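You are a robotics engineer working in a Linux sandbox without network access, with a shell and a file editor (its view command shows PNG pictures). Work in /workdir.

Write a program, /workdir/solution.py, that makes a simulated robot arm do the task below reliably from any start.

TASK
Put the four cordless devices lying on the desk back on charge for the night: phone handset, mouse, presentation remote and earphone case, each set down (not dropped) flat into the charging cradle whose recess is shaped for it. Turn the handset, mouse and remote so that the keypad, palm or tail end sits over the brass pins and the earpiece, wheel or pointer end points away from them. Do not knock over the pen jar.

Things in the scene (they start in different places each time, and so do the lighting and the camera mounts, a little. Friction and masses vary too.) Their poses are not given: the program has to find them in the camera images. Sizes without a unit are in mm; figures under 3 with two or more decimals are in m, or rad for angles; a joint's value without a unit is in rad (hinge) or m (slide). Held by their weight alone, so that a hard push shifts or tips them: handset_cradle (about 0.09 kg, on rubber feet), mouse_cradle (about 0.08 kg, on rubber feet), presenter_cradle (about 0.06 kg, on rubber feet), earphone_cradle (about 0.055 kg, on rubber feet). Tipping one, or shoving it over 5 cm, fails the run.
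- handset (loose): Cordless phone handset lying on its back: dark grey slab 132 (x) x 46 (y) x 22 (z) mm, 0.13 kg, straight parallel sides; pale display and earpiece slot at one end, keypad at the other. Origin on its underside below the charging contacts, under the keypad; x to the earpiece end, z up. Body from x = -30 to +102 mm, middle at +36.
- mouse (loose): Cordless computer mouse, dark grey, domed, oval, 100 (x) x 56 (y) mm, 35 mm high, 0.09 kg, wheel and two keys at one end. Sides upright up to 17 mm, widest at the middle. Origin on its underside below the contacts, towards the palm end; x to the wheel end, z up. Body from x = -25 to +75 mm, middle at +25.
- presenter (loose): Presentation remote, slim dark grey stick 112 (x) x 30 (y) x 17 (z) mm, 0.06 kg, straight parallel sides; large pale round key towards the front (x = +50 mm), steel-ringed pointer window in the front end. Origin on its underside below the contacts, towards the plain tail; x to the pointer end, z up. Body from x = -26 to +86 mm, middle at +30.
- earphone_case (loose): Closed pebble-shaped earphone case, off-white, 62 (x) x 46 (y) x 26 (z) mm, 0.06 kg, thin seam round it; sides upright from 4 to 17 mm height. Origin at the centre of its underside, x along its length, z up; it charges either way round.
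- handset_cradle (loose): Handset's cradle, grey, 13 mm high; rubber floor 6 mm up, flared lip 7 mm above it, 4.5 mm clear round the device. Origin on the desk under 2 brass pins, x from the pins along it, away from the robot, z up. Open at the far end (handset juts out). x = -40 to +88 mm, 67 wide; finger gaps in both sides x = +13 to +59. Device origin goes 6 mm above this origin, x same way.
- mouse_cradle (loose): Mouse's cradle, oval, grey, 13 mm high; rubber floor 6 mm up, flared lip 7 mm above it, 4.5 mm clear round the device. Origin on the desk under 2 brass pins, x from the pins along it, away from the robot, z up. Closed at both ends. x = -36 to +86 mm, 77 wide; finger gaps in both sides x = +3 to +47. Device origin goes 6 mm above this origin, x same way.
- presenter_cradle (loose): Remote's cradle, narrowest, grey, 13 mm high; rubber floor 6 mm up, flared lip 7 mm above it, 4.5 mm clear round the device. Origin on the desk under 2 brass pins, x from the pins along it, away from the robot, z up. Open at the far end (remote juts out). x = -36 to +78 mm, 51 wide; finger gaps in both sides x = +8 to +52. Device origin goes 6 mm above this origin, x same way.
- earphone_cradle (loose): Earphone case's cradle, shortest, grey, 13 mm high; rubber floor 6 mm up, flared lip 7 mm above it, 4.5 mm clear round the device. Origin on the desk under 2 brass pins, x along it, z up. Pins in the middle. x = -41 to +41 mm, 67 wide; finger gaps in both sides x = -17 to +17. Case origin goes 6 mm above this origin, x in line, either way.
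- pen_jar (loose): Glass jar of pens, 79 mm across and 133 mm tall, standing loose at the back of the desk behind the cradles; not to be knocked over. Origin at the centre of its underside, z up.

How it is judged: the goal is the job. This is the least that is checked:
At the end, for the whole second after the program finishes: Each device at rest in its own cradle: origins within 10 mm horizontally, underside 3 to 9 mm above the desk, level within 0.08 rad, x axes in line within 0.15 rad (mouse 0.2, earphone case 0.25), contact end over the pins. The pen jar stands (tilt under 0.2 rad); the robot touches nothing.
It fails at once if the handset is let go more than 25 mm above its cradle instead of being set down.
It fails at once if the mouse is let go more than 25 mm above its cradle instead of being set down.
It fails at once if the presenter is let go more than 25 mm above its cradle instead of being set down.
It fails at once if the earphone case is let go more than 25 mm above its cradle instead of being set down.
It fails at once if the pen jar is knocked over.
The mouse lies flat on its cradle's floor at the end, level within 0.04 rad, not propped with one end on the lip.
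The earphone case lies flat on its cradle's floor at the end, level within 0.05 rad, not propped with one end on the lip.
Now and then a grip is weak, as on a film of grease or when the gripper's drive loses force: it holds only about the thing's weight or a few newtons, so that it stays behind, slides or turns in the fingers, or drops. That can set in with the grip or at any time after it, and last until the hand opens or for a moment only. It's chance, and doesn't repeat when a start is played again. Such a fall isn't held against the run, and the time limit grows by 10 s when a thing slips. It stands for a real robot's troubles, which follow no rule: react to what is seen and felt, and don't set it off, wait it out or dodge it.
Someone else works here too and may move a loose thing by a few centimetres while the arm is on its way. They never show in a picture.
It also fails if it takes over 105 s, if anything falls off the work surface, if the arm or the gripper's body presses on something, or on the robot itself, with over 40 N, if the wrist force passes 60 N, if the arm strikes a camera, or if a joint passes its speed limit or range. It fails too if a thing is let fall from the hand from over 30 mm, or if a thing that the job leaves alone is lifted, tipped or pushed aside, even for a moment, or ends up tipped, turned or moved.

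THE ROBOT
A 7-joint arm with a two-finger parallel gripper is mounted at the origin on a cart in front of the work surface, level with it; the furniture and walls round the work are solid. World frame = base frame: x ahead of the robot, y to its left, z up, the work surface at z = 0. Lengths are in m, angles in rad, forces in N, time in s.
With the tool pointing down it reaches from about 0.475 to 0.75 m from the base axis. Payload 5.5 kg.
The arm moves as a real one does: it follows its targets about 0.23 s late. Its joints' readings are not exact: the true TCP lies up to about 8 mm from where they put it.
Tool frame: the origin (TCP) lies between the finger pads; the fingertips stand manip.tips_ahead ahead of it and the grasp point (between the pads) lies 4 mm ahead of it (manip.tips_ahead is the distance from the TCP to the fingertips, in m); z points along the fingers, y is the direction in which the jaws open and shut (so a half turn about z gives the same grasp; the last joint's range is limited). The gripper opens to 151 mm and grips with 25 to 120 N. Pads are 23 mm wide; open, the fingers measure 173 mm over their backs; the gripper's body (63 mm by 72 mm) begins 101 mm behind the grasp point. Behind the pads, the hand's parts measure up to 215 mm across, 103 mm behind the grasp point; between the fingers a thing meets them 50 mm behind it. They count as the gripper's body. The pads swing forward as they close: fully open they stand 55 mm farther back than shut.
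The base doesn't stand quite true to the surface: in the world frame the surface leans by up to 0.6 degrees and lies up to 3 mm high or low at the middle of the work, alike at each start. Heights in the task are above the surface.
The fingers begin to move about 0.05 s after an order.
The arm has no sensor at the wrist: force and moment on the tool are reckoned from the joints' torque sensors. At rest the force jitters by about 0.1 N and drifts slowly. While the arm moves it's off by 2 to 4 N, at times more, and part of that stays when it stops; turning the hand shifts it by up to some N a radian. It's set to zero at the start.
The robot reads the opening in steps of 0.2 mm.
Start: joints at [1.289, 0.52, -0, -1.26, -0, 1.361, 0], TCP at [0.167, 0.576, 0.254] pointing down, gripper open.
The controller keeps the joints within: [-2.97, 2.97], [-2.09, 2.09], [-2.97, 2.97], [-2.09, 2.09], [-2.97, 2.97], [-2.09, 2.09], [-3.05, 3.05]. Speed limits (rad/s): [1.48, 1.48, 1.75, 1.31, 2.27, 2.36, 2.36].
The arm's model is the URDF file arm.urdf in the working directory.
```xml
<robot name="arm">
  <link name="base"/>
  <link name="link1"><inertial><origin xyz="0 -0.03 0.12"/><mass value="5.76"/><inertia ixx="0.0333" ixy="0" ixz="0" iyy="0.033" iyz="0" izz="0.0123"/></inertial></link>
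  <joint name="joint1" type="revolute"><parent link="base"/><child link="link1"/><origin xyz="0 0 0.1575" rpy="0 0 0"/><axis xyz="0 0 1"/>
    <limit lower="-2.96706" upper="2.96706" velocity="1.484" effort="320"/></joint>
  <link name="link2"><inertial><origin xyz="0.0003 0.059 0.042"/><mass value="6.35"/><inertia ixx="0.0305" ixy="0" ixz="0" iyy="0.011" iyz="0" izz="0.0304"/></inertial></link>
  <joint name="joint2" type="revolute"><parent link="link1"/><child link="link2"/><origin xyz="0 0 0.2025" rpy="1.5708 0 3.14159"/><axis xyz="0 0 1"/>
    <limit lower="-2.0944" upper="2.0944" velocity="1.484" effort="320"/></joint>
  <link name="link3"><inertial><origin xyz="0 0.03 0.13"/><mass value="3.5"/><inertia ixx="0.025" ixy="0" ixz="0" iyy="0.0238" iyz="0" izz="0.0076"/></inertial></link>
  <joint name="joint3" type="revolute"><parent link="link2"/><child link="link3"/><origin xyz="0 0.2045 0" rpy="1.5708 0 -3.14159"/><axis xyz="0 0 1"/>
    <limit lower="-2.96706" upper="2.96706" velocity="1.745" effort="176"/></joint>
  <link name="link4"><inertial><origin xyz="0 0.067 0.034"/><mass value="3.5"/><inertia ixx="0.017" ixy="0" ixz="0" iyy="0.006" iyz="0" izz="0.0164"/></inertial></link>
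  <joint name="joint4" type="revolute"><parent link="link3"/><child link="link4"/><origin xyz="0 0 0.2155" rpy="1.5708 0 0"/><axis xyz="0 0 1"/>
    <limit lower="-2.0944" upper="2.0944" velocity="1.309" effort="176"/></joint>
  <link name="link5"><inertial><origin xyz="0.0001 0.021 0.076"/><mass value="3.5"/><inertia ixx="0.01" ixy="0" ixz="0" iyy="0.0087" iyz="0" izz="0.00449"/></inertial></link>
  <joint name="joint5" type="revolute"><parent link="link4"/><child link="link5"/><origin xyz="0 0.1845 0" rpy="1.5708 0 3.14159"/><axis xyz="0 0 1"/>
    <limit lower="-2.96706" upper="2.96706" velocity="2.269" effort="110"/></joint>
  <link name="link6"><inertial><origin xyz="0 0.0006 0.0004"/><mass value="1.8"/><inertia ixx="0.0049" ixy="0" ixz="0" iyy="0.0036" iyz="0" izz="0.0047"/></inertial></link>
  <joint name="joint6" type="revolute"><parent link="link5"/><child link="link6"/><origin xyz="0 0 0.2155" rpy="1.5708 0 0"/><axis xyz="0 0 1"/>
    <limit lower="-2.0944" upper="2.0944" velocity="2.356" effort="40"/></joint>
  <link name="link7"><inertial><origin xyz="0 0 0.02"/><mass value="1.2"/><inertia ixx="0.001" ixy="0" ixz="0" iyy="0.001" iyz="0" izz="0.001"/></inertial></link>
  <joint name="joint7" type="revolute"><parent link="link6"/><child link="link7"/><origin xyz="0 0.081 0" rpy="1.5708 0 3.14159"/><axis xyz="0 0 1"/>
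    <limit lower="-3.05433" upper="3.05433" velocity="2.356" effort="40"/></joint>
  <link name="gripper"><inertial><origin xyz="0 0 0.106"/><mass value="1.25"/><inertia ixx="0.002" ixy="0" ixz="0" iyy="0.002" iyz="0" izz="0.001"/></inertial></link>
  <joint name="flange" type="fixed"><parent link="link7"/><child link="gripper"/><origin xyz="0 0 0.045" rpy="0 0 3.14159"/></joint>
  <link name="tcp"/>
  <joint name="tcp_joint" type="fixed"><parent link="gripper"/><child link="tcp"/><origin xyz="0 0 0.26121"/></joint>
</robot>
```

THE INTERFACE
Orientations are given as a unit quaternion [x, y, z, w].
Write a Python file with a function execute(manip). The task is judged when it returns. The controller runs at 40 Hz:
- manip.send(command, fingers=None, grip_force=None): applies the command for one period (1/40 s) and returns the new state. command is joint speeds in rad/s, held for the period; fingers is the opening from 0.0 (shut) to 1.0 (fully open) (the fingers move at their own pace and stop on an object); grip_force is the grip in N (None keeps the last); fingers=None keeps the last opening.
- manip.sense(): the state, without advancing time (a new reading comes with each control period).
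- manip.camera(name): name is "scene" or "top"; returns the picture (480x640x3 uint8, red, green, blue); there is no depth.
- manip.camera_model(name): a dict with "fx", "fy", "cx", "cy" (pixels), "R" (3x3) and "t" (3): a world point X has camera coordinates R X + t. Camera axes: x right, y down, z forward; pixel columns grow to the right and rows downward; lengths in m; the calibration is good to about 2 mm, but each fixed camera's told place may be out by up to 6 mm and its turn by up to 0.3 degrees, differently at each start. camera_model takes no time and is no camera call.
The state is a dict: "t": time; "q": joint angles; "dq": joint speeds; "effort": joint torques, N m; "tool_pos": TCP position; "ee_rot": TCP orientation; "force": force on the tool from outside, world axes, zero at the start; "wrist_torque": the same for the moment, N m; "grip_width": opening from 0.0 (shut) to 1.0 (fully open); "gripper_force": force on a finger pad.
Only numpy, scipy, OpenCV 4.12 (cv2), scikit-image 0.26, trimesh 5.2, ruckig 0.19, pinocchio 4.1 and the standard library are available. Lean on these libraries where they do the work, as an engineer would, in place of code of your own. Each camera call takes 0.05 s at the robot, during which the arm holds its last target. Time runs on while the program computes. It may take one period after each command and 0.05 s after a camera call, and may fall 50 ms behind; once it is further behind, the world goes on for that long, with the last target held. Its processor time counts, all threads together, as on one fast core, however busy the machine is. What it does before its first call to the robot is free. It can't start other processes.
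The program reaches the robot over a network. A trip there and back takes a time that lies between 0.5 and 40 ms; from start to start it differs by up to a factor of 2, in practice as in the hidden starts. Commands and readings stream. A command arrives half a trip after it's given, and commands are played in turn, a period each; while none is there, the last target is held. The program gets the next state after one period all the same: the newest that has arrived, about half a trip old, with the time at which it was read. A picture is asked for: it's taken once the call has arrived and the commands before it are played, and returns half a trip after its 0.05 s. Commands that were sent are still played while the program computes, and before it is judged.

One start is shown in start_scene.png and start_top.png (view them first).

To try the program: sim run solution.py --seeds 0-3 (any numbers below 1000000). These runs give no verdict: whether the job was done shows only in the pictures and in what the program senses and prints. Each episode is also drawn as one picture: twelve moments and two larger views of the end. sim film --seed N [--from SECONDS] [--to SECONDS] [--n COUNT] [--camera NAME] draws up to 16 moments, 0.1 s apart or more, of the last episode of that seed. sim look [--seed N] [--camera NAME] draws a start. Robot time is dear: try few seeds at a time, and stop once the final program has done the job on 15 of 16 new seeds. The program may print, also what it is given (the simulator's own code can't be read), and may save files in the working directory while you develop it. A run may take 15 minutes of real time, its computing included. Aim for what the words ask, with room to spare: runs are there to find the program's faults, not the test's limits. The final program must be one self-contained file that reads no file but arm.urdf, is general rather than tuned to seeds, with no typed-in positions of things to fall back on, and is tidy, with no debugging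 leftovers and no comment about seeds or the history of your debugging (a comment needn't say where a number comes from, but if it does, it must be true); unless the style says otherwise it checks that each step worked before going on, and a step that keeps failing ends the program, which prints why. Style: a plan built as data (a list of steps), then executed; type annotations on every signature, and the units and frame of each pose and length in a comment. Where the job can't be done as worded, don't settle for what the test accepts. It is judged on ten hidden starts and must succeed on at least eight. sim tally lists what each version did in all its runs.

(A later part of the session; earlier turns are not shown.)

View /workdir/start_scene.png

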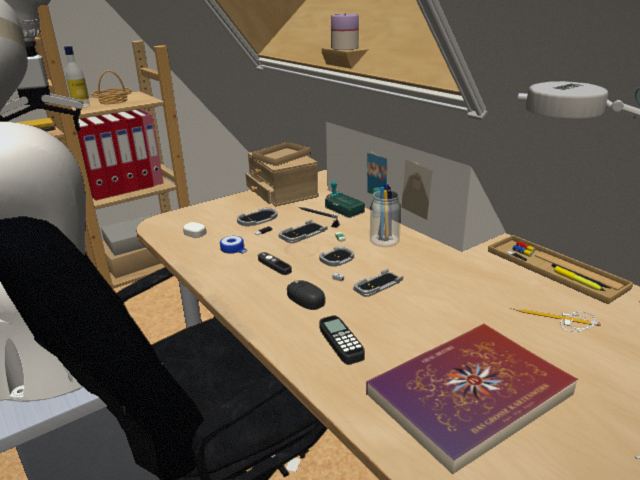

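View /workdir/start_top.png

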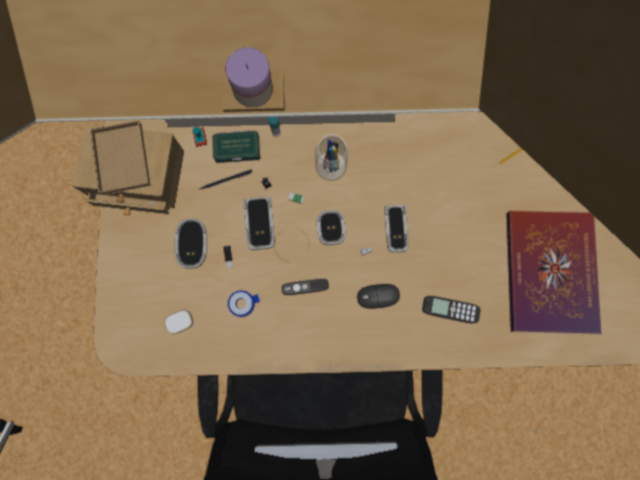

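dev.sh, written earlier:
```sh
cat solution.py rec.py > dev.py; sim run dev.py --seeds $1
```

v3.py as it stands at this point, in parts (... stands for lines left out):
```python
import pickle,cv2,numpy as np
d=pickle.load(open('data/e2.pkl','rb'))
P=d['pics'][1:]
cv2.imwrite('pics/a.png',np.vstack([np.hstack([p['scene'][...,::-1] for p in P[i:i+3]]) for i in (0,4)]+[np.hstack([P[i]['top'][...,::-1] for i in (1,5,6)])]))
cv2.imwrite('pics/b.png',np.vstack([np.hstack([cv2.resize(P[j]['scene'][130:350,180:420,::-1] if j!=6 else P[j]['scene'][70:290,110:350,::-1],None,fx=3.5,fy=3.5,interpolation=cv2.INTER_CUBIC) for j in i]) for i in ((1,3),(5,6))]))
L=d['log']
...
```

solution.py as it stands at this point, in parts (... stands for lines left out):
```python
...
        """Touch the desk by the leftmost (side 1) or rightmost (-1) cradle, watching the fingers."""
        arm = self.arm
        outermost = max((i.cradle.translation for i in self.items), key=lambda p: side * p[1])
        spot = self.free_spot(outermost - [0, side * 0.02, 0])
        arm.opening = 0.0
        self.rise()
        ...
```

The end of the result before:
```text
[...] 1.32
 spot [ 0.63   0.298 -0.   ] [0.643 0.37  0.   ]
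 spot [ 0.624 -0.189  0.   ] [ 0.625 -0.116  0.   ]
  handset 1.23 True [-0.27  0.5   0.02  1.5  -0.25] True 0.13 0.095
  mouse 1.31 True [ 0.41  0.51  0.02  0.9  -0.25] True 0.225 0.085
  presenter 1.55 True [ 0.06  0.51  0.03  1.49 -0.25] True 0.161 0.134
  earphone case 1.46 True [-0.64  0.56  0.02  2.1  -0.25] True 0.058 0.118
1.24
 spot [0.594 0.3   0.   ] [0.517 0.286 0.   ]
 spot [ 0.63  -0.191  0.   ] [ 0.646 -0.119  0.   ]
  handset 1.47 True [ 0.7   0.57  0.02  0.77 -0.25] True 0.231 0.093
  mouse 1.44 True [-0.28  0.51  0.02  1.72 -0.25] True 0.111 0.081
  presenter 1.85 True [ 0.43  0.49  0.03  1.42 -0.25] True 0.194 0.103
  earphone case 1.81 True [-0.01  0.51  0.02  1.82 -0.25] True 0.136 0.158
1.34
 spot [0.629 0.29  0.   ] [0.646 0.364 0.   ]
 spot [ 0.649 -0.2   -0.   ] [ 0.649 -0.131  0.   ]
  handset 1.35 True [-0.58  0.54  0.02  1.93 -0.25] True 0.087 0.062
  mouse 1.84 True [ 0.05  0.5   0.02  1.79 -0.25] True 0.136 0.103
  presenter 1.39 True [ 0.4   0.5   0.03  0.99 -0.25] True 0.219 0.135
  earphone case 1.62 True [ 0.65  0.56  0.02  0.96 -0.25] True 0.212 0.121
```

```bash
cd /workdir; sed -i 's/side \* 0.02, 0\]/side * 0.05, 0]/' solution.py; rm part1.py part2.py; sh dev.sh 0-1; cat data/r*.txt
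```

```text
seed 0: ran (71.34 s, 1.15 s of it while the program computed)
  peaks (forces smoothed over 0.04 s; joint_speed as a share of its limit): {'wrist_N': 16.32, 'joint_speed': 0.77}
  printed:
    3.3 s: calibrate failed: something lies where the desk was to be touched
    69.8 s: all four devices are on charge.
    log 23183104
seed 1: ran (70.23 s, 1.21 s of it while the program computed)
  peaks (forces smoothed over 0.04 s; joint_speed as a share of its limit): {'wrist_N': 19.29, 'joint_speed': 0.81}
  printed:
    68.7 s: all four devices are on charge.
    log 23174360
seed 0 drawn, picture: /workdir/pics/film_15_0.png
seed 1 drawn, picture: /workdir/pics/film_15_1.png
2 run
  0.00 survey
  0.02 calibrate 
  6.27    touch tips 4.0 w 0.0 doubt 7.2
  6.29    fit learn_contact<calibrate pic 3 m 22 a 0 d [-7.9  4.3  0. ] [-0.  0.  0.]
  6.29 calibrate 
 11.11    touch tips 2.4 w 0.0 doubt 2.4
 11.13    fit learn_contact<calibrate pic 5 m 24 a 0 d [0.4 4.2 0. ] [ 0.  0. -0.]
 11.13 pick handset
 14.91    fit follow<pick pic 6 m 97 a 0 d [ 0.2 -0.2 -0. ] [ 0.     0.    -0.006]
 17.00    touch tips 0.1 w 64.0 doubt 1.5
 17.02    fit learn_contact<reach_to_desk pic 7 m 22 a 0 d [1.7 1.3 0. ] [ 0.  0. -0.]
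 19.02    fit measure_grip<w pic 8 m 67 a 0 d [ 1.  -0.1 -1.1] [ 0.001  0.013 -0.012]
 19.02    grip [ -2.6  -0.1 -24.9] [-0.002  0.263 -0.012] w 43.0 F 30.9
 19.02 place handset
 21.97    fit measure_grip<w pic 9 m 25 a 0 d [-0.3  0.1 -0.8] [0.    0.015 0.02 ]
 21.97    grip [ -3.1  -0.1 -25.6] [0.004 0.278 0.009] w 43.0 F 30.9
 21.97    fit follow<follow_cradle pic 9 m 73 a 0 d [0.3 0.2 0. ] [ 0.    -0.     0.007]
 23.06    fit measure_grip<w pic 10 m 22 a 0 d [-0.6  0.  -0.9] [-0.    -0.002  0.005]
 23.06    grip [ -3.9  -0.  -26.3] [0.005 0.276 0.014] w 43.0 F 30.9
 23.06    fit follow<follow_cradle pic 10 m 60 a 0 d [-0.3 -0.   0. ] [0. 0. 0.]
 25.16    touch tips 9.7 w 43.0 doubt 0.7 (array([0.1, 0.2, 4.8]), array([0.001, 0.   , 0.   ]))
 25.16 let_go handset
 26.53    fit follow<follow_cradle pic 11 m 56 a 0 d [-0.1 -0.1  0. ] [ 0.     0.    -0.002]
 26.53    fit lies_in_cradle<place pic 11 m 30 a 0 d [-1.9 -1.3 -0. ] [ 0.     0.    -0.003]
 26.53 pick mouse
 28.73    fit follow<pick pic 12 m 58 a 0 d [ 1.4 -0.2  0. ] [ 0.     0.    -0.001]
 30.45    touch tips 0.9 w 74.0 doubt 0.4
 30.48    fit learn_contact<reach_to_desk pic 13 m 28 a 0 d [ 1.3 -0.1 -0. ] [ 0.  0. -0.]
 32.47    fit measure_grip<w pic 14 m 23 a 0 d [ 0.6  0.  -0.5] [-0.     0.015 -0.   ]
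 32.47    grip [ -3.    0.  -22.5] [-0.     0.265 -0.   ] w 53.3 F 31.5
 32.47 place mouse
 34.71    fit measure_grip<w pic 15 m 20 a 0 d [ 1.9 -0.1 -1.7] [0.    0.005 0.001]
 34.71    grip [ -1.6  -0.  -24.6] [0.    0.27  0.001] w 53.3 F 31.5
 34.71    fit follow<follow_cradle pic 15 m 63 a 0 d [ 0.1 -0.5  0. ] [-0.   -0.   -0.01]
 35.81    fit measure_grip<w pic 16 m 8 a 0 d [-0.6 -0.  -0.4] [ 0.    -0.016 -0.002]
 35.81    grip [ -1.6  -0.  -24.6] [0.    0.27  0.001] w 53.3 F 31.5
 35.81    fit follow<follow_cradle pic 16 m 51 a 0 d [-0.  0.  0.] [ 0.    -0.    -0.003]
 37.90    touch tips 9.9 w 53.3 doubt 0.7 (array([0.1, 0.2, 5.6]), array([0., 0., 0.]))
 37.90 let_go mouse
 39.27    fit follow<follow_cradle pic 17 m 52 a 0 d [-0.1 -0.   0. ] [ 0.    -0.    -0.001]
 39.27    fit lies_in_cradle<place pic 17 m 11 a 0 d [-0.9 -0.9 -0. ] [-0.     0.    -0.011]
 39.27 pick presenter
 41.38    fit follow<pick pic 18 m 41 a 0 d [1.3 0.3 0. ] [ 0.     0.    -0.003]
 43.24    touch tips -0.4 w 48.0 doubt 0.6
 43.27    fit learn_contact<reach_to_desk pic 19 m 22 a 0 d [1.4 0.9 0. ] [ 0. -0.  0.]
 45.22    fit measure_grip<w pic 20 m 15 a 0 d [ 2.2  0.1 -0.6] [-0.     0.008 -0.004]
 45.22    grip [ -1.5   0.1 -26.7] [-0.001  0.258 -0.004] w 26.6 F 30.2
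 45.22 place presenter
 47.46    fit measure_grip<w pic 21 m 39 a 0 d [ 1.3 -0.  -1.9] [-0.     0.021  0.013]
 47.46    grip [ -0.7   0.1 -28.9] [0.002 0.28  0.01 ] w 26.6 F 30.2
 47.46    fit follow<follow_cradle pic 21 m 73 a 0 d [ 0.2 -0.1  0. ] [ 0.    -0.    -0.001]
 48.55    fit measure_grip<w pic 22 m 20 a 0 d [-0.2 -0.  -0.7] [-0.    -0.007  0.001]
 48.55    grip [ -1.1   0.1 -29.5] [0.002 0.272 0.011] w 26.6 F 30.2
 48.55    fit follow<follow_cradle pic 22 m 43 a 0 d [-0.1  0.1  0. ] [ 0.    -0.    -0.002]
 50.58    touch tips 11.6 w 26.6 doubt 0.6 (array([0.3, 0.2, 6.1]), array([-0.001, -0.001, -0.   ]))
 50.58 let_go presenter
 51.95    fit follow<follow_cradle pic 23 m 42 a 0 d [-0.9 -0.5 -0. ] [ 0.    -0.     0.003]
 51.95    fit lies_in_cradle<place pic 23 m 15 a 0 d [-1.6 -2.1 -0. ] [-0.     0.    -0.009]
 51.95 pick earphone case
 54.77    fit follow<pick pic 24 m 53 a 0 d [0.1 0.1 0. ] [ 0.     0.    -0.001]
 56.52    touch tips 0.1 w 64.0 doubt 0.2
 56.54    fit learn_contact<reach_to_desk pic 25 m 33 a 0 d [ 0.2  0.3 -0. ] [ 0.  0. -0.]
 58.53    fit measure_grip<w pic 26 m 17 a 0 d [ 1.4  0.1 -1. ] [ 0.     0.008 -0.002]
 58.53    grip [ -2.3   0.1 -24.9] [-0.     0.258 -0.002] w 43.6 F 30.8
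 58.53 place earphone case
 61.68    fit measure_grip<w pic 27 m 20 a 0 d [ 0.7 -0.  -1. ] [-0.     0.011 -0.   ]
 61.68    grip [ -1.8   0.1 -26. ] [-0.001  0.269 -0.002] w 43.6 F 30.8
 61.68    fit follow<follow_cradle pic 27 m 55 a 0 d [0.2 0.4 0. ] [ 0.    -0.     0.002]
 62.80    fit measure_grip<w pic 28 m 10 a 0 d [-0.3 -0.  -1.1] [-0.     0.003  0.   ]
 62.80    grip [ -2.4   0.1 -27. ] [-0.001  0.271 -0.002] w 43.6 F 30.8
 62.80    fit follow<follow_cradle pic 28 m 37 a 0 d [-0.3 -0.4  0. ] [ 0.    -0.     0.001]
 64.97    touch tips 9.7 w 43.6 doubt 0.5 (array([-0.1,  0.1,  4.4]), array([-0.,  0., -0.]))
 64.97 let_go earphone case
 66.35    fit follow<follow_cradle pic 29 m 37 a 0 d [-0. -0.  0.] [ 0.    -0.     0.001]
 66.35    fit lies_in_cradle<place pic 29 m 10 a 0 d [-1.2 -1.3 -0. ] [0.    0.    0.003]
 66.35 confirm handset
 68.14    fit follow<follow_cradle pic 31 m 195 a 0 d [-0.  -0.1 -0. ] [-0.    -0.    -0.007]
 68.14    fit lies_in_cradle<confirm pic 31 m 57 a 0 d [-2.7 -1.3  0. ] [ 0.    -0.    -0.003]
 68.14 confirm mouse
 68.33    fit follow<follow_cradle pic 33 m 207 a 0 d [-0.1  0.5 -0. ] [ 0.    -0.     0.013]
 68.33    fit lies_in_cradle<confirm pic 33 m 21 a 0 d [-1.1 -1.2 -0. ] [ 0.     0.    -0.017]
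 68.33 confirm presenter
 68.53    fit follow<follow_cradle pic 35 m 158 a 0 d [-0.1  0.1 -0. ] [ 0.    -0.     0.008]
 68.53    fit lies_in_cradle<confirm pic 35 m 25 a 0 d [-2.2 -2.3  0. ] [-0.    -0.    -0.027]
 68.53 confirm earphone case
 68.72    fit follow<follow_cradle pic 37 m 151 a 0 d [0.1 0.1 0. ] [ 0. -0. -0.]
 68.72    fit lies_in_cradle<confirm pic 37 m 16 a 0 d [-1.2 -1.4 -0. ] [0.    0.    0.006]
  0.00 survey
  0.02 calibrate 
  3.27 calibrate 
  7.35    touch tips 5.4 w 0.0 doubt 7.8
  7.38    fit learn_contact<calibrate pic 4 m 21 a 0 d [-3.6 -1.1 -0. ] [0. 0. 0.]
  7.38 calibrate 
 12.38    touch tips 2.8 w 0.0 doubt 3.2
 12.41    fit learn_contact<calibrate pic 6 m 24 a 0 d [1.5 4.2 0. ] [ 0.  0. -0.]
 12.41 pick handset
 14.97    fit follow<pick pic 7 m 57 a 0 d [ 0.6  0.2 -0. ] [-0.     0.    -0.003]
 17.19    touch tips -1.0 w 64.0 doubt 1.4
 17.22    fit learn_contact<reach_to_desk pic 8 m 28 a 0 d [ 1.4 -0.4 -0. ] [ 0.  0. -0.]
 19.21    fit measure_grip<w pic 9 m 21 a 0 d [1.2 0.1 0.4] [-0.    -0.005 -0.004]
 19.21    grip [ -2.2   0.1 -23.5] [-0.001  0.245 -0.004] w 43.4 F 23.1
 19.21 place handset
 21.02    fit measure_grip<w pic 10 m 41 a 0 d [ 2.5  0.  -2.3] [-0.001  0.029  0.021]
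 21.02    grip [ -0.4   0.1 -26.3] [0.003 0.275 0.017] w 43.4 F 23.1
 21.02    fit follow<follow_cradle pic 10 m 84 a 0 d [-0.1  0.2 -0. ] [-0.     0.     0.009]
 22.11    fit measure_grip<w pic 11 m 19 a 0 d [-0.2  0.  -0.9] [-0.    -0.005  0.009]
 22.11    grip [ -0.8   0.1 -27.1] [0.005 0.27  0.027] w 43.4 F 23.1
 22.11    fit follow<follow_cradle pic 11 m 54 a 0 d [-0.1  0.2  0. ] [0.    0.    0.001]
 24.73    touch tips 6.8 w 43.6 doubt 0.3 (array([ 0.1, -0.1,  1.7]), array([-0.002, -0.   , -0.001]))
 24.73 let_go handset
 26.12    fit follow<follow_cradle pic 12 m 50 a 0 d [-0.  0.  0.] [0.    0.    0.001]
 26.12    fit lies_in_cradle<place pic 12 m 21 a 0 d [-2.3 -2.4 -0. ] [-0.     0.    -0.016]
 26.12 pick mouse
 28.67    fit follow<pick pic 13 m 57 a 0 d [ 0.9 -0.3 -0. ] [ 0.     0.    -0.004]
 30.48    touch tips 0.1 w 74.0 doubt 0.4
 30.51    fit learn_contact<reach_to_desk pic 14 m 22 a 0 d [1.5 0.9 0. ] [ 0. -0.  0.]
 32.52    fit measure_grip<w pic 15 m 28 a 0 d [ 1.9  0.1 -0.8] [-0.    -0.003  0.   ]
 32.52    grip [ -1.7   0.1 -23.2] [0.    0.247 0.   ] w 53.3 F 31.5
 32.52 place mouse
 34.87    fit measure_grip<w pic 16 m 24 a 0 d [-0.1  0.  -0.4] [0.    0.023 0.007]
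 34.87    grip [ -1.9   0.1 -23.5] [0.002 0.27  0.007] w 53.3 F 31.5
 34.87    fit follow<follow_cradle pic 16 m 71 a 0 d [ 0.1 -0.3 -0. ] [-0.    -0.    -0.004]
 35.96    fit measure_grip<w pic 17 m 10 a 0 d [-0.4  0.  -0.7] [-0.    -0.007  0.002]
 35.96    grip [ -2.5   0.1 -24.1] [0.002 0.263 0.01 ] w 53.3 F 31.5
 35.96    fit follow<follow_cradle pic 17 m 59 a 0 d [0.  0.1 0. ] [-0.    -0.    -0.002]
 38.09    touch tips 9.2 w 53.3 doubt 0.4 (array([-0.1,  0.1,  5.1]), array([-0.,  0., -0.]))
 38.09 let_go mouse
 39.47    fit follow<follow_cradle pic 18 m 60 a 0 d [-0.  0.  0.] [-0. -0.  0.]
 39.47    fit lies_in_cradle<place pic 18 m 16 a 0 d [-0.6 -1.1 -0. ] [ 0.     0.    -0.013]
 39.47 pick presenter
 41.86    fit follow<pick pic 19 m 60 a 0 d [ 0.8  0.1 -0. ] [-0.     0.     0.005]
 43.73    touch tips -0.0 w 48.0 doubt 0.8
 43.75    fit learn_contact<reach_to_desk pic 20 m 36 a 0 d [-0.8 -0.4 -0. ] [ 0.  0. -0.]
 45.69    fit measure_grip<w pic 21 m 27 a 0 d [ 1.6  0.2 -1.6] [-0.     0.01  -0.003]
 45.69    grip [ -2.1   0.2 -27.6] [-0.001  0.26  -0.003] w 26.6 F 30.2
 45.69 place presenter
 48.83    fit measure_grip<w pic 22 m 24 a 0 d [ 0.8 -0.  -0.5] [-0.     0.011 -0.001]
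 48.83    grip [ -1.5   0.2 -28.3] [-0.001  0.271 -0.004] w 26.6 F 30.2
 48.83    fit follow<follow_cradle pic 22 m 67 a 0 d [-0.4  0.2  0. ] [-0.    -0.     0.001]
 49.95    fit measure_grip<w pic 23 m 11 a 0 d [-0.6  0.   0.1] [-0.    -0.02  -0.001]
 49.95    grip [ -2.    0.2 -28.1] [-0.002  0.251 -0.005] w 26.6 F 30.2
 49.95    fit follow<follow_cradle pic 23 m 40 a 0 d [-0.1  0.2  0. ] [ 0.    -0.     0.004]
 52.12    touch tips 10.9 w 26.6 doubt 0.2 (array([0.4, 0.3, 6.3]), array([ 0.   , -0.001, -0.   ]))
 52.12 let_go presenter
 53.49    fit follow<follow_cradle pic 24 m 37 a 0 d [-0.5 -0.4 -0. ] [ 0.    -0.    -0.001]
 53.49    fit lies_in_cradle<place pic 24 m 18 a 0 d [-1.7 -1.9 -0. ] [-0.     0.    -0.011]
 53.49 pick earphone case
 56.33    fit follow<pick pic 25 m 52 a 0 d [-0.   0.1 -0. ] [ 0.     0.    -0.002]
 58.10    touch tips -0.0 w 64.0 doubt 0.2
 58.12    fit learn_contact<reach_to_desk pic 26 m 32 a 0 d [ 0.2  0.4 -0. ] [ 0.  0. -0.]
 60.12    fit measure_grip<w pic 27 m 16 a 0 d [ 2.3  0.2 -1.3] [-0.     0.005 -0.002]
 60.12    grip [ -1.5   0.2 -25.5] [-0.001  0.255 -0.002] w 43.6 F 30.8
 60.12 place earphone case
 62.73    fit measure_grip<w pic 28 m 16 a 0 d [0.6 0.  0.4] [-0.    -0.018  0.001]
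 62.73    grip [ -0.8   0.2 -25.2] [-0.     0.237 -0.   ] w 43.6 F 30.8
 62.73    fit follow<follow_cradle pic 28 m 57 a 0 d [-0.1 -0.2  0. ] [ 0.    -0.    -0.001]
 63.85    fit measure_grip<w pic 29 m 6 a 0 d [-0.4  0.  -1.1] [-0.    -0.002  0.002]
 63.85    grip [ -0.8   0.2 -25.2] [-0.     0.237 -0.   ] w 43.6 F 30.8
 63.85    fit follow<follow_cradle pic 29 m 38 a 0 d [-0.3 -0.2  0. ] [-0.    -0.    -0.004]
 65.84    touch tips 10.0 w 43.6 doubt 0.2 (array([-0.1,  0. ,  6.3]), array([-0.,  0., -0.]))
 65.84 let_go earphone case
 67.22    fit follow<follow_cradle pic 30 m 38 a 0 d [-0. -0.  0.] [-0.    -0.    -0.003]
 67.22    fit lies_in_cradle<place pic 30 m 11 a 0 d [-1.6 -1.7 -0. ] [-0.   -0.    0.02]
 67.22 confirm handset
 69.31    fit follow<follow_cradle pic 32 m 184 a 1 d [ 0.  -0.4  0. ] [ 0.     0.    -0.011]
 69.31    fit lies_in_cradle<confirm pic 32 m 46 a 0 d [-3.2 -2.3  0. ] [ 0.    -0.    -0.012]
 69.31 confirm mouse
 69.48    fit follow<follow_cradle pic 34 m 208 a 0 d [-0.2  0.2 -0. ] [-0.    -0.     0.004]
 69.48    fit lies_in_cradle<confirm pic 34 m 29 a 0 d [-0.4 -1.4 -0. ] [ 0.     0.    -0.023]
 69.48 confirm presenter
 69.67    fit follow<follow_cradle pic 36 m 154 a 0 d [ 0.3 -0.1  0. ] [ 0.    -0.    -0.001]
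 69.67    fit lies_in_cradle<confirm pic 36 m 32 a 0 d [-2.2 -2.   0. ] [ 0.    -0.    -0.025]
 69.67 confirm earphone case
 69.85    fit follow<follow_cradle pic 38 m 156 a 0 d [ 0.3  0.5 -0. ] [ 0.    -0.     0.006]
 69.85    fit lies_in_cradle<confirm pic 38 m 17 a 0 d [-2.  -2.1 -0. ] [ 0.    -0.     0.022]
```

View /workdir/pics/film_15_0.png

```bash
cd /workdir; cat > show.py <<'E'
import sys,pickle
from solution import *
d=pickle.load(open(f'data/r{sys.argv[1]}.pkl','rb'));C={k:Camera(m,Pose(h)) for k,(m,h) in d['cams'].items()}
ims=[]
for i in map(int,sys.argv[2:]):
    n,s,im=d['pics'][i];c=C[n]
    F=[f for f in d['fits'] if f[0]==i or (n=='top' and f[0]==i+1)]
    p=F[-1][2][0].mean(0) if F else s['tool_pos']
    u=np.clip(c.project(p[None])[0].astype(int)-[48,40],0,[540,400])
    z=cv2.resize(im[u[1]:u[1]+80,u[0]:u[0]+96,::-1],None,fx=5,fy=5,interpolation=cv2.INTER_CUBIC)
    for f,col in zip(F[::-1],[(0,0,255),(255,100,0),(0,200,0),(255,0,255)]):
        for q in (c.project(silhouette(c,f[2],())[0])-u+.5)*5-.5: cv2.circle(z,tuple(q.round().astype(int)),1,col,-1)
    cv2.putText(z,'%d %.1f'%(i,s['t']),(5,20),0,.6,(255,0,0),2);ims.append(z)
while len(ims)%4: ims.append(ims[0]*0)
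cv2.imwrite('pics/a.png',np.vstack([np.hstack(ims[i:i+4]) for i in range(0,len(ims),4)]))
E
python3 show.py 23183104 2 7 8 9 10 11 15 16 17 22 23 27 28 29 30 36; python3 - <<'E'
import pickle,numpy as np
d=pickle.load(open('/workdir/data/r23183104.pkl','rb'))
for s in d['S']:
    if 17.2<s['t']<19.2 or 24.2<s['t']<25.6: print(round(s['t'],2),s['tool_pos'].round(4),s['force'].round(1),round(s['grip_width']*151,1),round(s['gripper_force'],1))
E
```

View /workdir/pics/a.png

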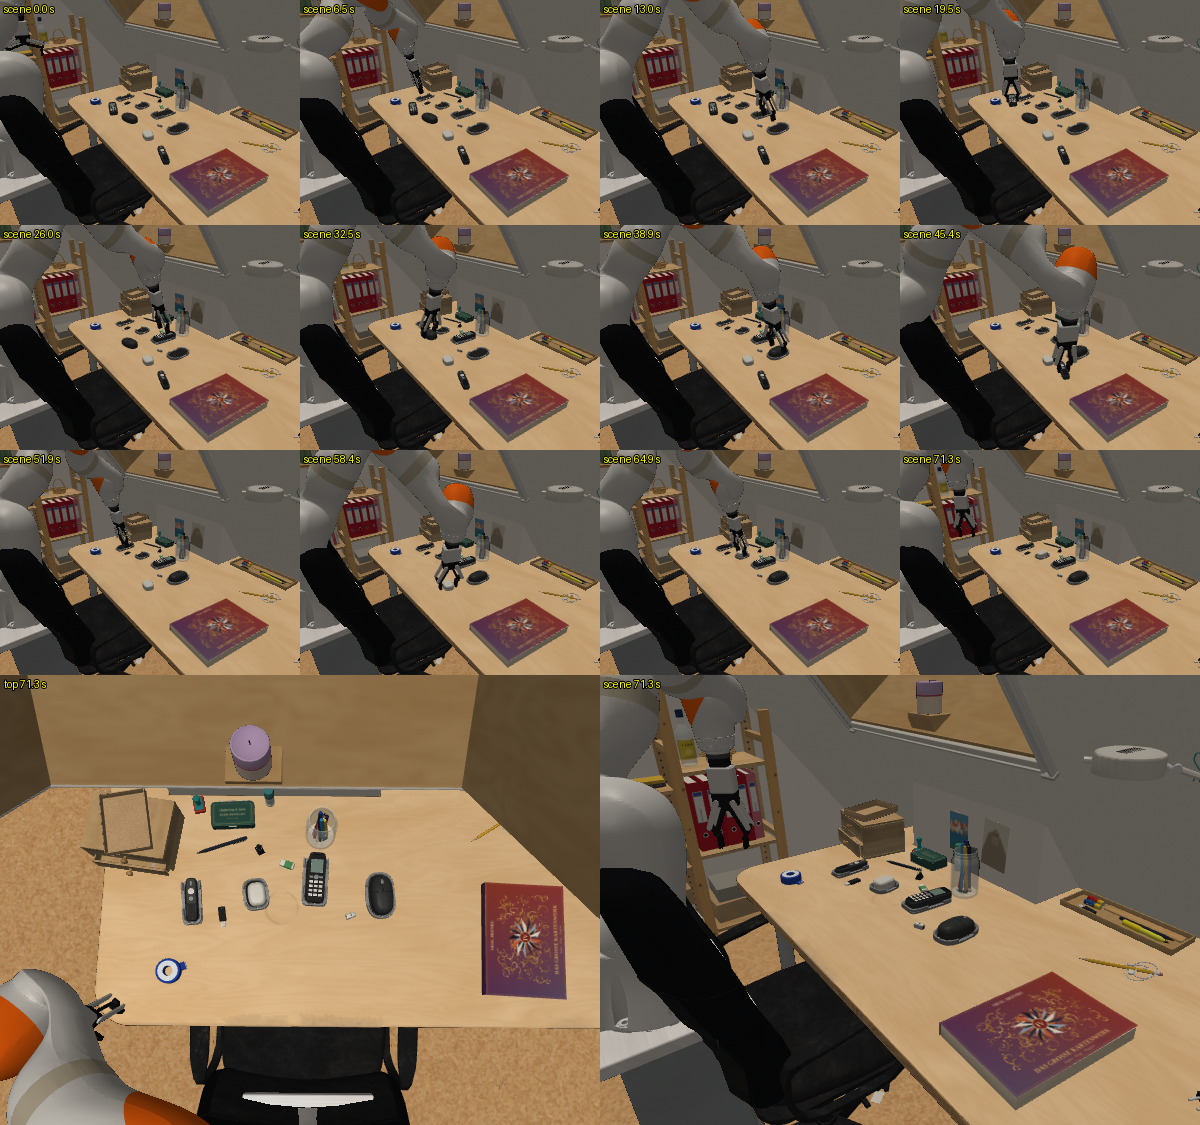

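```text
17.22 [0.4894 0.1916 0.0215] [-2.3 -0.6  9.1] 64.0 3.8
17.31 [0.4894 0.1916 0.0217] [-0.8  0.2  3.5] 64.0 1.1
17.33 [0.4894 0.1916 0.0217] [-0.5  0.3  3.1] 64.0 0.9
17.36 [0.4894 0.1916 0.0217] [-0.4  0.4  2.7] 64.0 0.7
17.38 [0.4894 0.1916 0.0218] [-0.2  0.4  2.5] 64.0 0.6
17.41 [0.4894 0.1916 0.0218] [-0.   0.4  2. ] 64.0 0.5
17.43 [0.4894 0.1916 0.0218] [0.  0.4 1.6] 64.0 0.3
17.46 [0.4893 0.1916 0.0219] [0.1 0.4 1. ] 64.0 0.1
17.48 [0.4893 0.1916 0.0221] [0.2 0.3 0.6] 64.0 0.0
17.51 [0.4893 0.1916 0.0223] [ 0.2 -0.   0.5] 64.0 0.0
17.53 [0.4892 0.1916 0.0226] [0.1 0.1 0. ] 64.0 0.0
17.56 [0.4891 0.1916 0.023 ] [-0.   0.1 -0.1] 64.0 0.0
17.58 [0.4891 0.1917 0.0235] [-0.   0.2 -0.3] 64.0 0.0
17.61 [0.489  0.1917 0.024 ] [-0.2  0.4 -0.5] 64.0 0.0
17.63 [0.4889 0.1917 0.0244] [-0.2  0.3 -0.7] 64.0 0.0
17.66 [0.4888 0.1918 0.0249] [-0.4 -0.  -0.6] 64.0 0.0
17.68 [0.4888 0.1918 0.0253] [-0.5  0.1 -0.6] 64.0 0.0
17.71 [0.4887 0.1918 0.0257] [-0.4  0.3 -0.5] 64.0 0.0
17.73 [0.4887 0.1918 0.026 ] [-0.4  0.5 -0.7] 64.0 0.0
17.76 [0.4886 0.1919 0.0263] [-0.6  0.6 -0.5] 64.0 0.0
17.78 [0.4886 0.1919 0.0266] [-0.5  0.6 -0.5] 64.0 0.0
17.81 [0.4885 0.1919 0.0268] [-0.5  0.7 -0.7] 63.4 0.0
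17.83 [0.4885 0.1919 0.027 ] [-0.6  0.8 -0.8] 60.3 0.0
17.86 [0.4885 0.1919 0.0271] [-0.5  0.9 -1. ] 56.3 0.0
17.88 [0.4884 0.1919 0.0273] [-0.5  0.8 -0.9] 52.3 0.0
17.91 [0.4884 0.1919 0.0274] [-0.4  0.7 -1.1] 48.4 0.0
17.93 [0.4884 0.1919 0.0275] [-3.1  0.3  4.5] 44.4 4.3
17.96 [0.4885 0.1919 0.0277] [-1.1 -0.5 11. ] 43.2 29.1
17.98 [0.4885 0.192  0.0278] [-0.5  0.3  2.7] 43.0 30.4
18.01 [0.4885 0.192  0.0278] [0.1 0.8 1.3] 43.0 30.4
18.03 [0.4885 0.192  0.0278] [0.2 0.8 0.5] 43.0 30.5
18.06 [0.4885 0.192  0.0278] [ 0.2  0.7 -0. ] 43.0 30.6
18.08 [0.4885 0.1919 0.0278] [ 0.1  0.7 -0.3] 43.0 30.6
18.11 [0.4884 0.1919 0.0278] [ 0.   0.7 -0.5] 43.0 30.7
18.13 [0.4884 0.1919 0.0278] [-0.5  0.5  0.2] 43.0 30.6
18.16 [0.4884 0.1919 0.0278] [-0.1  0.6 -1.1] 43.0 30.5
18.18 [0.4883 0.1919 0.0279] [-0.1  0.6 -1.5] 43.0 30.5
18.21 [0.4883 0.1919 0.028 ] [-0.4  0.6 -1.9] 43.0 30.4
18.23 [0.4882 0.1919 0.0282] [-0.4  0.4 -2.2] 43.0 30.3
18.26 [0.4882 0.1919 0.0284] [-0.4  0.4 -2.6] 43.0 30.3
18.28 [0.4882 0.1919 0.0289] [ 0.   0.4 -3. ] 43.0 30.3
18.31 [0.4882 0.1919 0.0296] [-0.2  0.1 -3.1] 43.0 30.3
18.33 [0.4881 0.1919 0.0305] [ 0.1 -0.3 -3.3] 43.0 30.3
18.36 [0.4881 0.1919 0.0316] [-0.3 -0.3 -3.1] 43.2 27.2
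18.38 [0.4881 0.192  0.0331] [ 0.  -0.  -2.9] 43.4 24.7
18.41 [0.4881 0.192  0.0348] [-0.1 -0.4 -3. ] 43.4 23.6
18.43 [0.4881 0.192  0.0368] [-0.2 -0.6 -2.2] 43.4 23.4
18.46 [0.4881 0.1921 0.0391] [ 0.3 -0.5 -2.1] 43.4 23.2
18.48 [0.4881 0.1921 0.0415] [ 0.5 -0.3 -2. ] 43.4 23.2
18.51 [0.4881 0.1921 0.0442] [ 0.2 -0.4 -1.4] 43.4 23.1
18.53 [0.4881 0.1922 0.047 ] [ 0.5 -0.2 -0.6] 43.4 23.1
18.56 [0.4881 0.1922 0.05  ] [-0.  -0.2 -0.9] 43.4 23.1
18.58 [0.4882 0.1923 0.0529] [ 0.5 -0.2 -0.7] 43.4 23.1
18.61 [0.4882 0.1923 0.0558] [ 0.1 -0.2 -1.2] 43.4 23.1
18.63 [0.4882 0.1923 0.0587] [-0.1  0.3 -1.1] 43.4 23.1
18.66 [0.4882 0.1923 0.0614] [-0.1  0.5 -1. ] 43.4 23.1
18.68 [0.4882 0.1923 0.0639] [-0.5  0.7 -0.4] 43.4 23.1
18.71 [0.4882 0.1923 0.0662] [-0.4  0.2 -0.6] 43.4 23.1
18.73 [0.4882 0.1923 0.0682] [-0.8  0.4 -1.2] 43.4 23.1
18.76 [0.4882 0.1923 0.07  ] [-0.6  0.4 -0.8] 43.4 23.1
18.78 [0.4881 0.1923 0.0716] [-0.3  0.6 -0.8] 43.4 23.1
18.81 [0.4881 0.1923 0.073 ] [-0.2  0.5 -0.9] 43.4 23.1
18.83 [0.4881 0.1922 0.0741] [-0.4  0.5 -1.1] 43.4 23.1
18.86 [0.488  0.1922 0.0751] [-0.1  0.1 -1.1] 43.4 23.1
18.88 [0.488  0.1922 0.0759] [ 0.3 -0.2 -1.2] 43.4 23.1
18.91 [0.488  0.1922 0.0766] [ 0.6 -0.4 -1.4] 43.4 23.1
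18.93 [0.488  0.1922 0.0772] [ 0.6 -0.3 -1.4] 43.4 23.1
18.96 [0.4879 0.1921 0.0777] [ 0.7 -0.6 -1.4] 43.4 23.1
18.98 [0.4879 0.1921 0.0781] [ 0.5 -0.5 -1.7] 43.4 23.1
19.01 [0.4879 0.1921 0.0785] [ 0.4 -0.5 -1.7] 43.4 23.1
19.03 [0.4879 0.1921 0.0788] [ 0.6 -0.5 -1.6] 43.4 23.1
19.06 [0.4879 0.1921 0.079 ] [ 0.7 -0.7 -1.6] 43.4 23.1
19.08 [0.4878 0.1921 0.0792] [ 0.7 -0.6 -1.6] 43.4 23.1
19.11 [0.4878 0.1921 0.0793] [ 0.9 -0.5 -1.6] 43.4 23.1
19.13 [0.4878 0.1921 0.0795] [ 0.9 -0.4 -1.7] 43.4 23.1
19.16 [0.4878 0.1921 0.0796] [ 0.8 -0.4 -1.8] 43.4 23.1
19.18 [0.4878 0.1921 0.0797] [ 0.6 -0.4 -1.7] 43.4 23.1
24.23 [ 0.6852 -0.023   0.0381] [ 3.9 -6.5  3.9] 43.4 23.1
24.25 [ 0.6852 -0.0231  0.0379] [ 4.1 -6.3  3.9] 43.4 23.1
24.27 [ 0.6852 -0.0231  0.0378] [ 4.1 -6.4  3.7] 43.4 23.1
24.3 [ 0.6853 -0.0231  0.0376] [ 4.1 -6.6  3.7] 43.4 23.1
24.32 [ 0.6853 -0.0231  0.0374] [ 4.1 -6.6  4.1] 43.4 23.1
24.35 [ 0.6853 -0.0231  0.0373] [ 4.4 -6.6  3.9] 43.4 23.1
24.38 [ 0.6853 -0.0231  0.0371] [ 4.3 -6.7  4.1] 43.4 23.1
24.4 [ 0.6853 -0.0231  0.0369] [ 4.2 -6.8  4.1] 43.4 23.1
24.43 [ 0.6853 -0.0231  0.0368] [ 4.2 -6.8  4.3] 43.4 23.1
24.45 [ 0.6853 -0.0231  0.0366] [ 4.1 -6.9  4.1] 43.4 23.1
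24.48 [ 0.6853 -0.0231  0.0364] [ 4.  -6.7  4.1] 43.4 23.1
24.5 [ 0.6853 -0.0231  0.0362] [ 3.9 -6.6  4. ] 43.4 23.1
24.52 [ 0.6853 -0.0231  0.0361] [ 3.9 -6.5  4.1] 43.4 23.1
24.55 [ 0.6853 -0.0231  0.0359] [ 4.  -6.3  4. ] 43.4 23.1
24.57 [ 0.6853 -0.0231  0.0357] [ 4.1 -6.3  4.1] 43.4 23.1
24.6 [ 0.6853 -0.0231  0.0355] [ 4.  -6.2  4.3] 43.6 23.1
24.62 [ 0.6853 -0.0231  0.0354] [ 4.1 -6.3  4.6] 43.6 23.2
24.65 [ 0.6853 -0.0231  0.0352] [ 3.5 -6.2  5.6] 43.6 23.4
24.68 [ 0.6853 -0.0231  0.0351] [ 3.3 -6.1  6.8] 43.6 23.6
24.7 [ 0.6854 -0.0231  0.035 ] [ 2.9 -6.1  7.3] 43.6 23.5
24.73 [ 0.6853 -0.0231  0.035 ] [ 3.7 -5.8  4.4] 43.6 22.7
24.75 [ 0.6853 -0.0231  0.0351] [ 4.  -5.5  2.9] 43.6 21.8
24.77 [ 0.6853 -0.0231  0.0352] [ 4.2 -5.2  2.2] 43.6 21.3
24.8 [ 0.6853 -0.023   0.0353] [ 4.5 -4.6  1.5] 44.2 11.0
24.82 [ 0.6853 -0.023   0.0353] [ 4.2 -5.   1.8] 47.4 0.0
24.85 [ 0.6853 -0.023   0.0354] [ 4.1 -5.1  1.7] 51.4 0.0
24.88 [ 0.6853 -0.023   0.0354] [ 4.  -5.   1.8] 55.3 0.0
24.9 [ 0.6853 -0.023   0.0354] [ 4.  -5.1  1.8] 59.3 0.0
24.93 [ 0.6853 -0.023   0.0355] [ 4.  -5.   1.8] 62.8 0.0
24.95 [ 0.6853 -0.023   0.0355] [ 4.1 -5.1  1.6] 63.8 0.0
24.98 [ 0.6853 -0.023   0.0355] [ 4.2 -5.1  1.5] 64.0 0.0
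25.0 [ 0.6853 -0.023   0.0355] [ 4.1 -5.1  1.5] 64.0 0.0
25.02 [ 0.6853 -0.023   0.0355] [ 4.2 -5.1  1.5] 64.0 0.0
25.05 [ 0.6853 -0.023   0.0355] [ 4.2 -5.2  1.6] 64.0 0.0
25.07 [ 0.6853 -0.0231  0.0355] [ 4.1 -5.2  1.4] 64.0 0.0
25.1 [ 0.6853 -0.0231  0.0355] [ 4.  -5.2  1.5] 64.0 0.0
25.12 [ 0.6853 -0.0231  0.0355] [ 4.2 -5.2  1.4] 64.0 0.0
25.15 [ 0.6853 -0.0231  0.0356] [ 4.2 -5.1  1.3] 64.0 0.0
25.18 [ 0.6853 -0.0231  0.0356] [ 4.1 -5.2  1.2] 64.0 0.0
25.2 [ 0.6852 -0.0231  0.0357] [ 4. -5.  1.] 64.0 0.0
25.23 [ 0.6852 -0.0231  0.0359] [ 4.  -5.1  0.7] 64.0 0.0
25.25 [ 0.6852 -0.0231  0.0361] [ 4.1 -5.4  0.6] 64.0 0.0
25.27 [ 0.6852 -0.0231  0.0366] [ 4.  -5.2  0.4] 64.0 0.0
25.3 [ 0.6852 -0.023   0.0372] [ 3.8 -5.   0. ] 64.0 0.0
25.32 [ 0.6852 -0.023   0.0381] [ 3.8 -4.7 -0.2] 64.0 0.0
25.35 [ 0.6851 -0.023   0.0392] [ 3.9 -4.8 -0.8] 64.0 0.0
25.38 [ 0.6851 -0.023   0.0406] [ 4.5 -5.3 -0.6] 64.0 0.0
25.4 [ 0.6851 -0.023   0.0422] [ 4.8 -5.5 -0.5] 64.0 0.0
25.43 [ 0.6851 -0.023   0.044 ] [ 4.8 -5.1 -0.6] 64.0 0.0
25.45 [ 0.6851 -0.023   0.0461] [ 4.6 -5.  -0.5] 64.0 0.0
25.48 [ 0.6852 -0.023   0.0483] [ 4.2 -5.2 -0.1] 64.0 0.0
25.5 [ 0.6852 -0.023   0.0507] [ 4.  -5.1  0.6] 64.0 0.0
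25.52 [ 0.6852 -0.023   0.0531] [ 3.8 -5.   1. ] 64.0 0.0
25.55 [ 0.6852 -0.023   0.0556] [ 3.7 -5.6  1.1] 64.0 0.0
25.57 [ 0.6852 -0.0229  0.0581] [ 4.2 -5.6  0.8] 64.0 0.0
```

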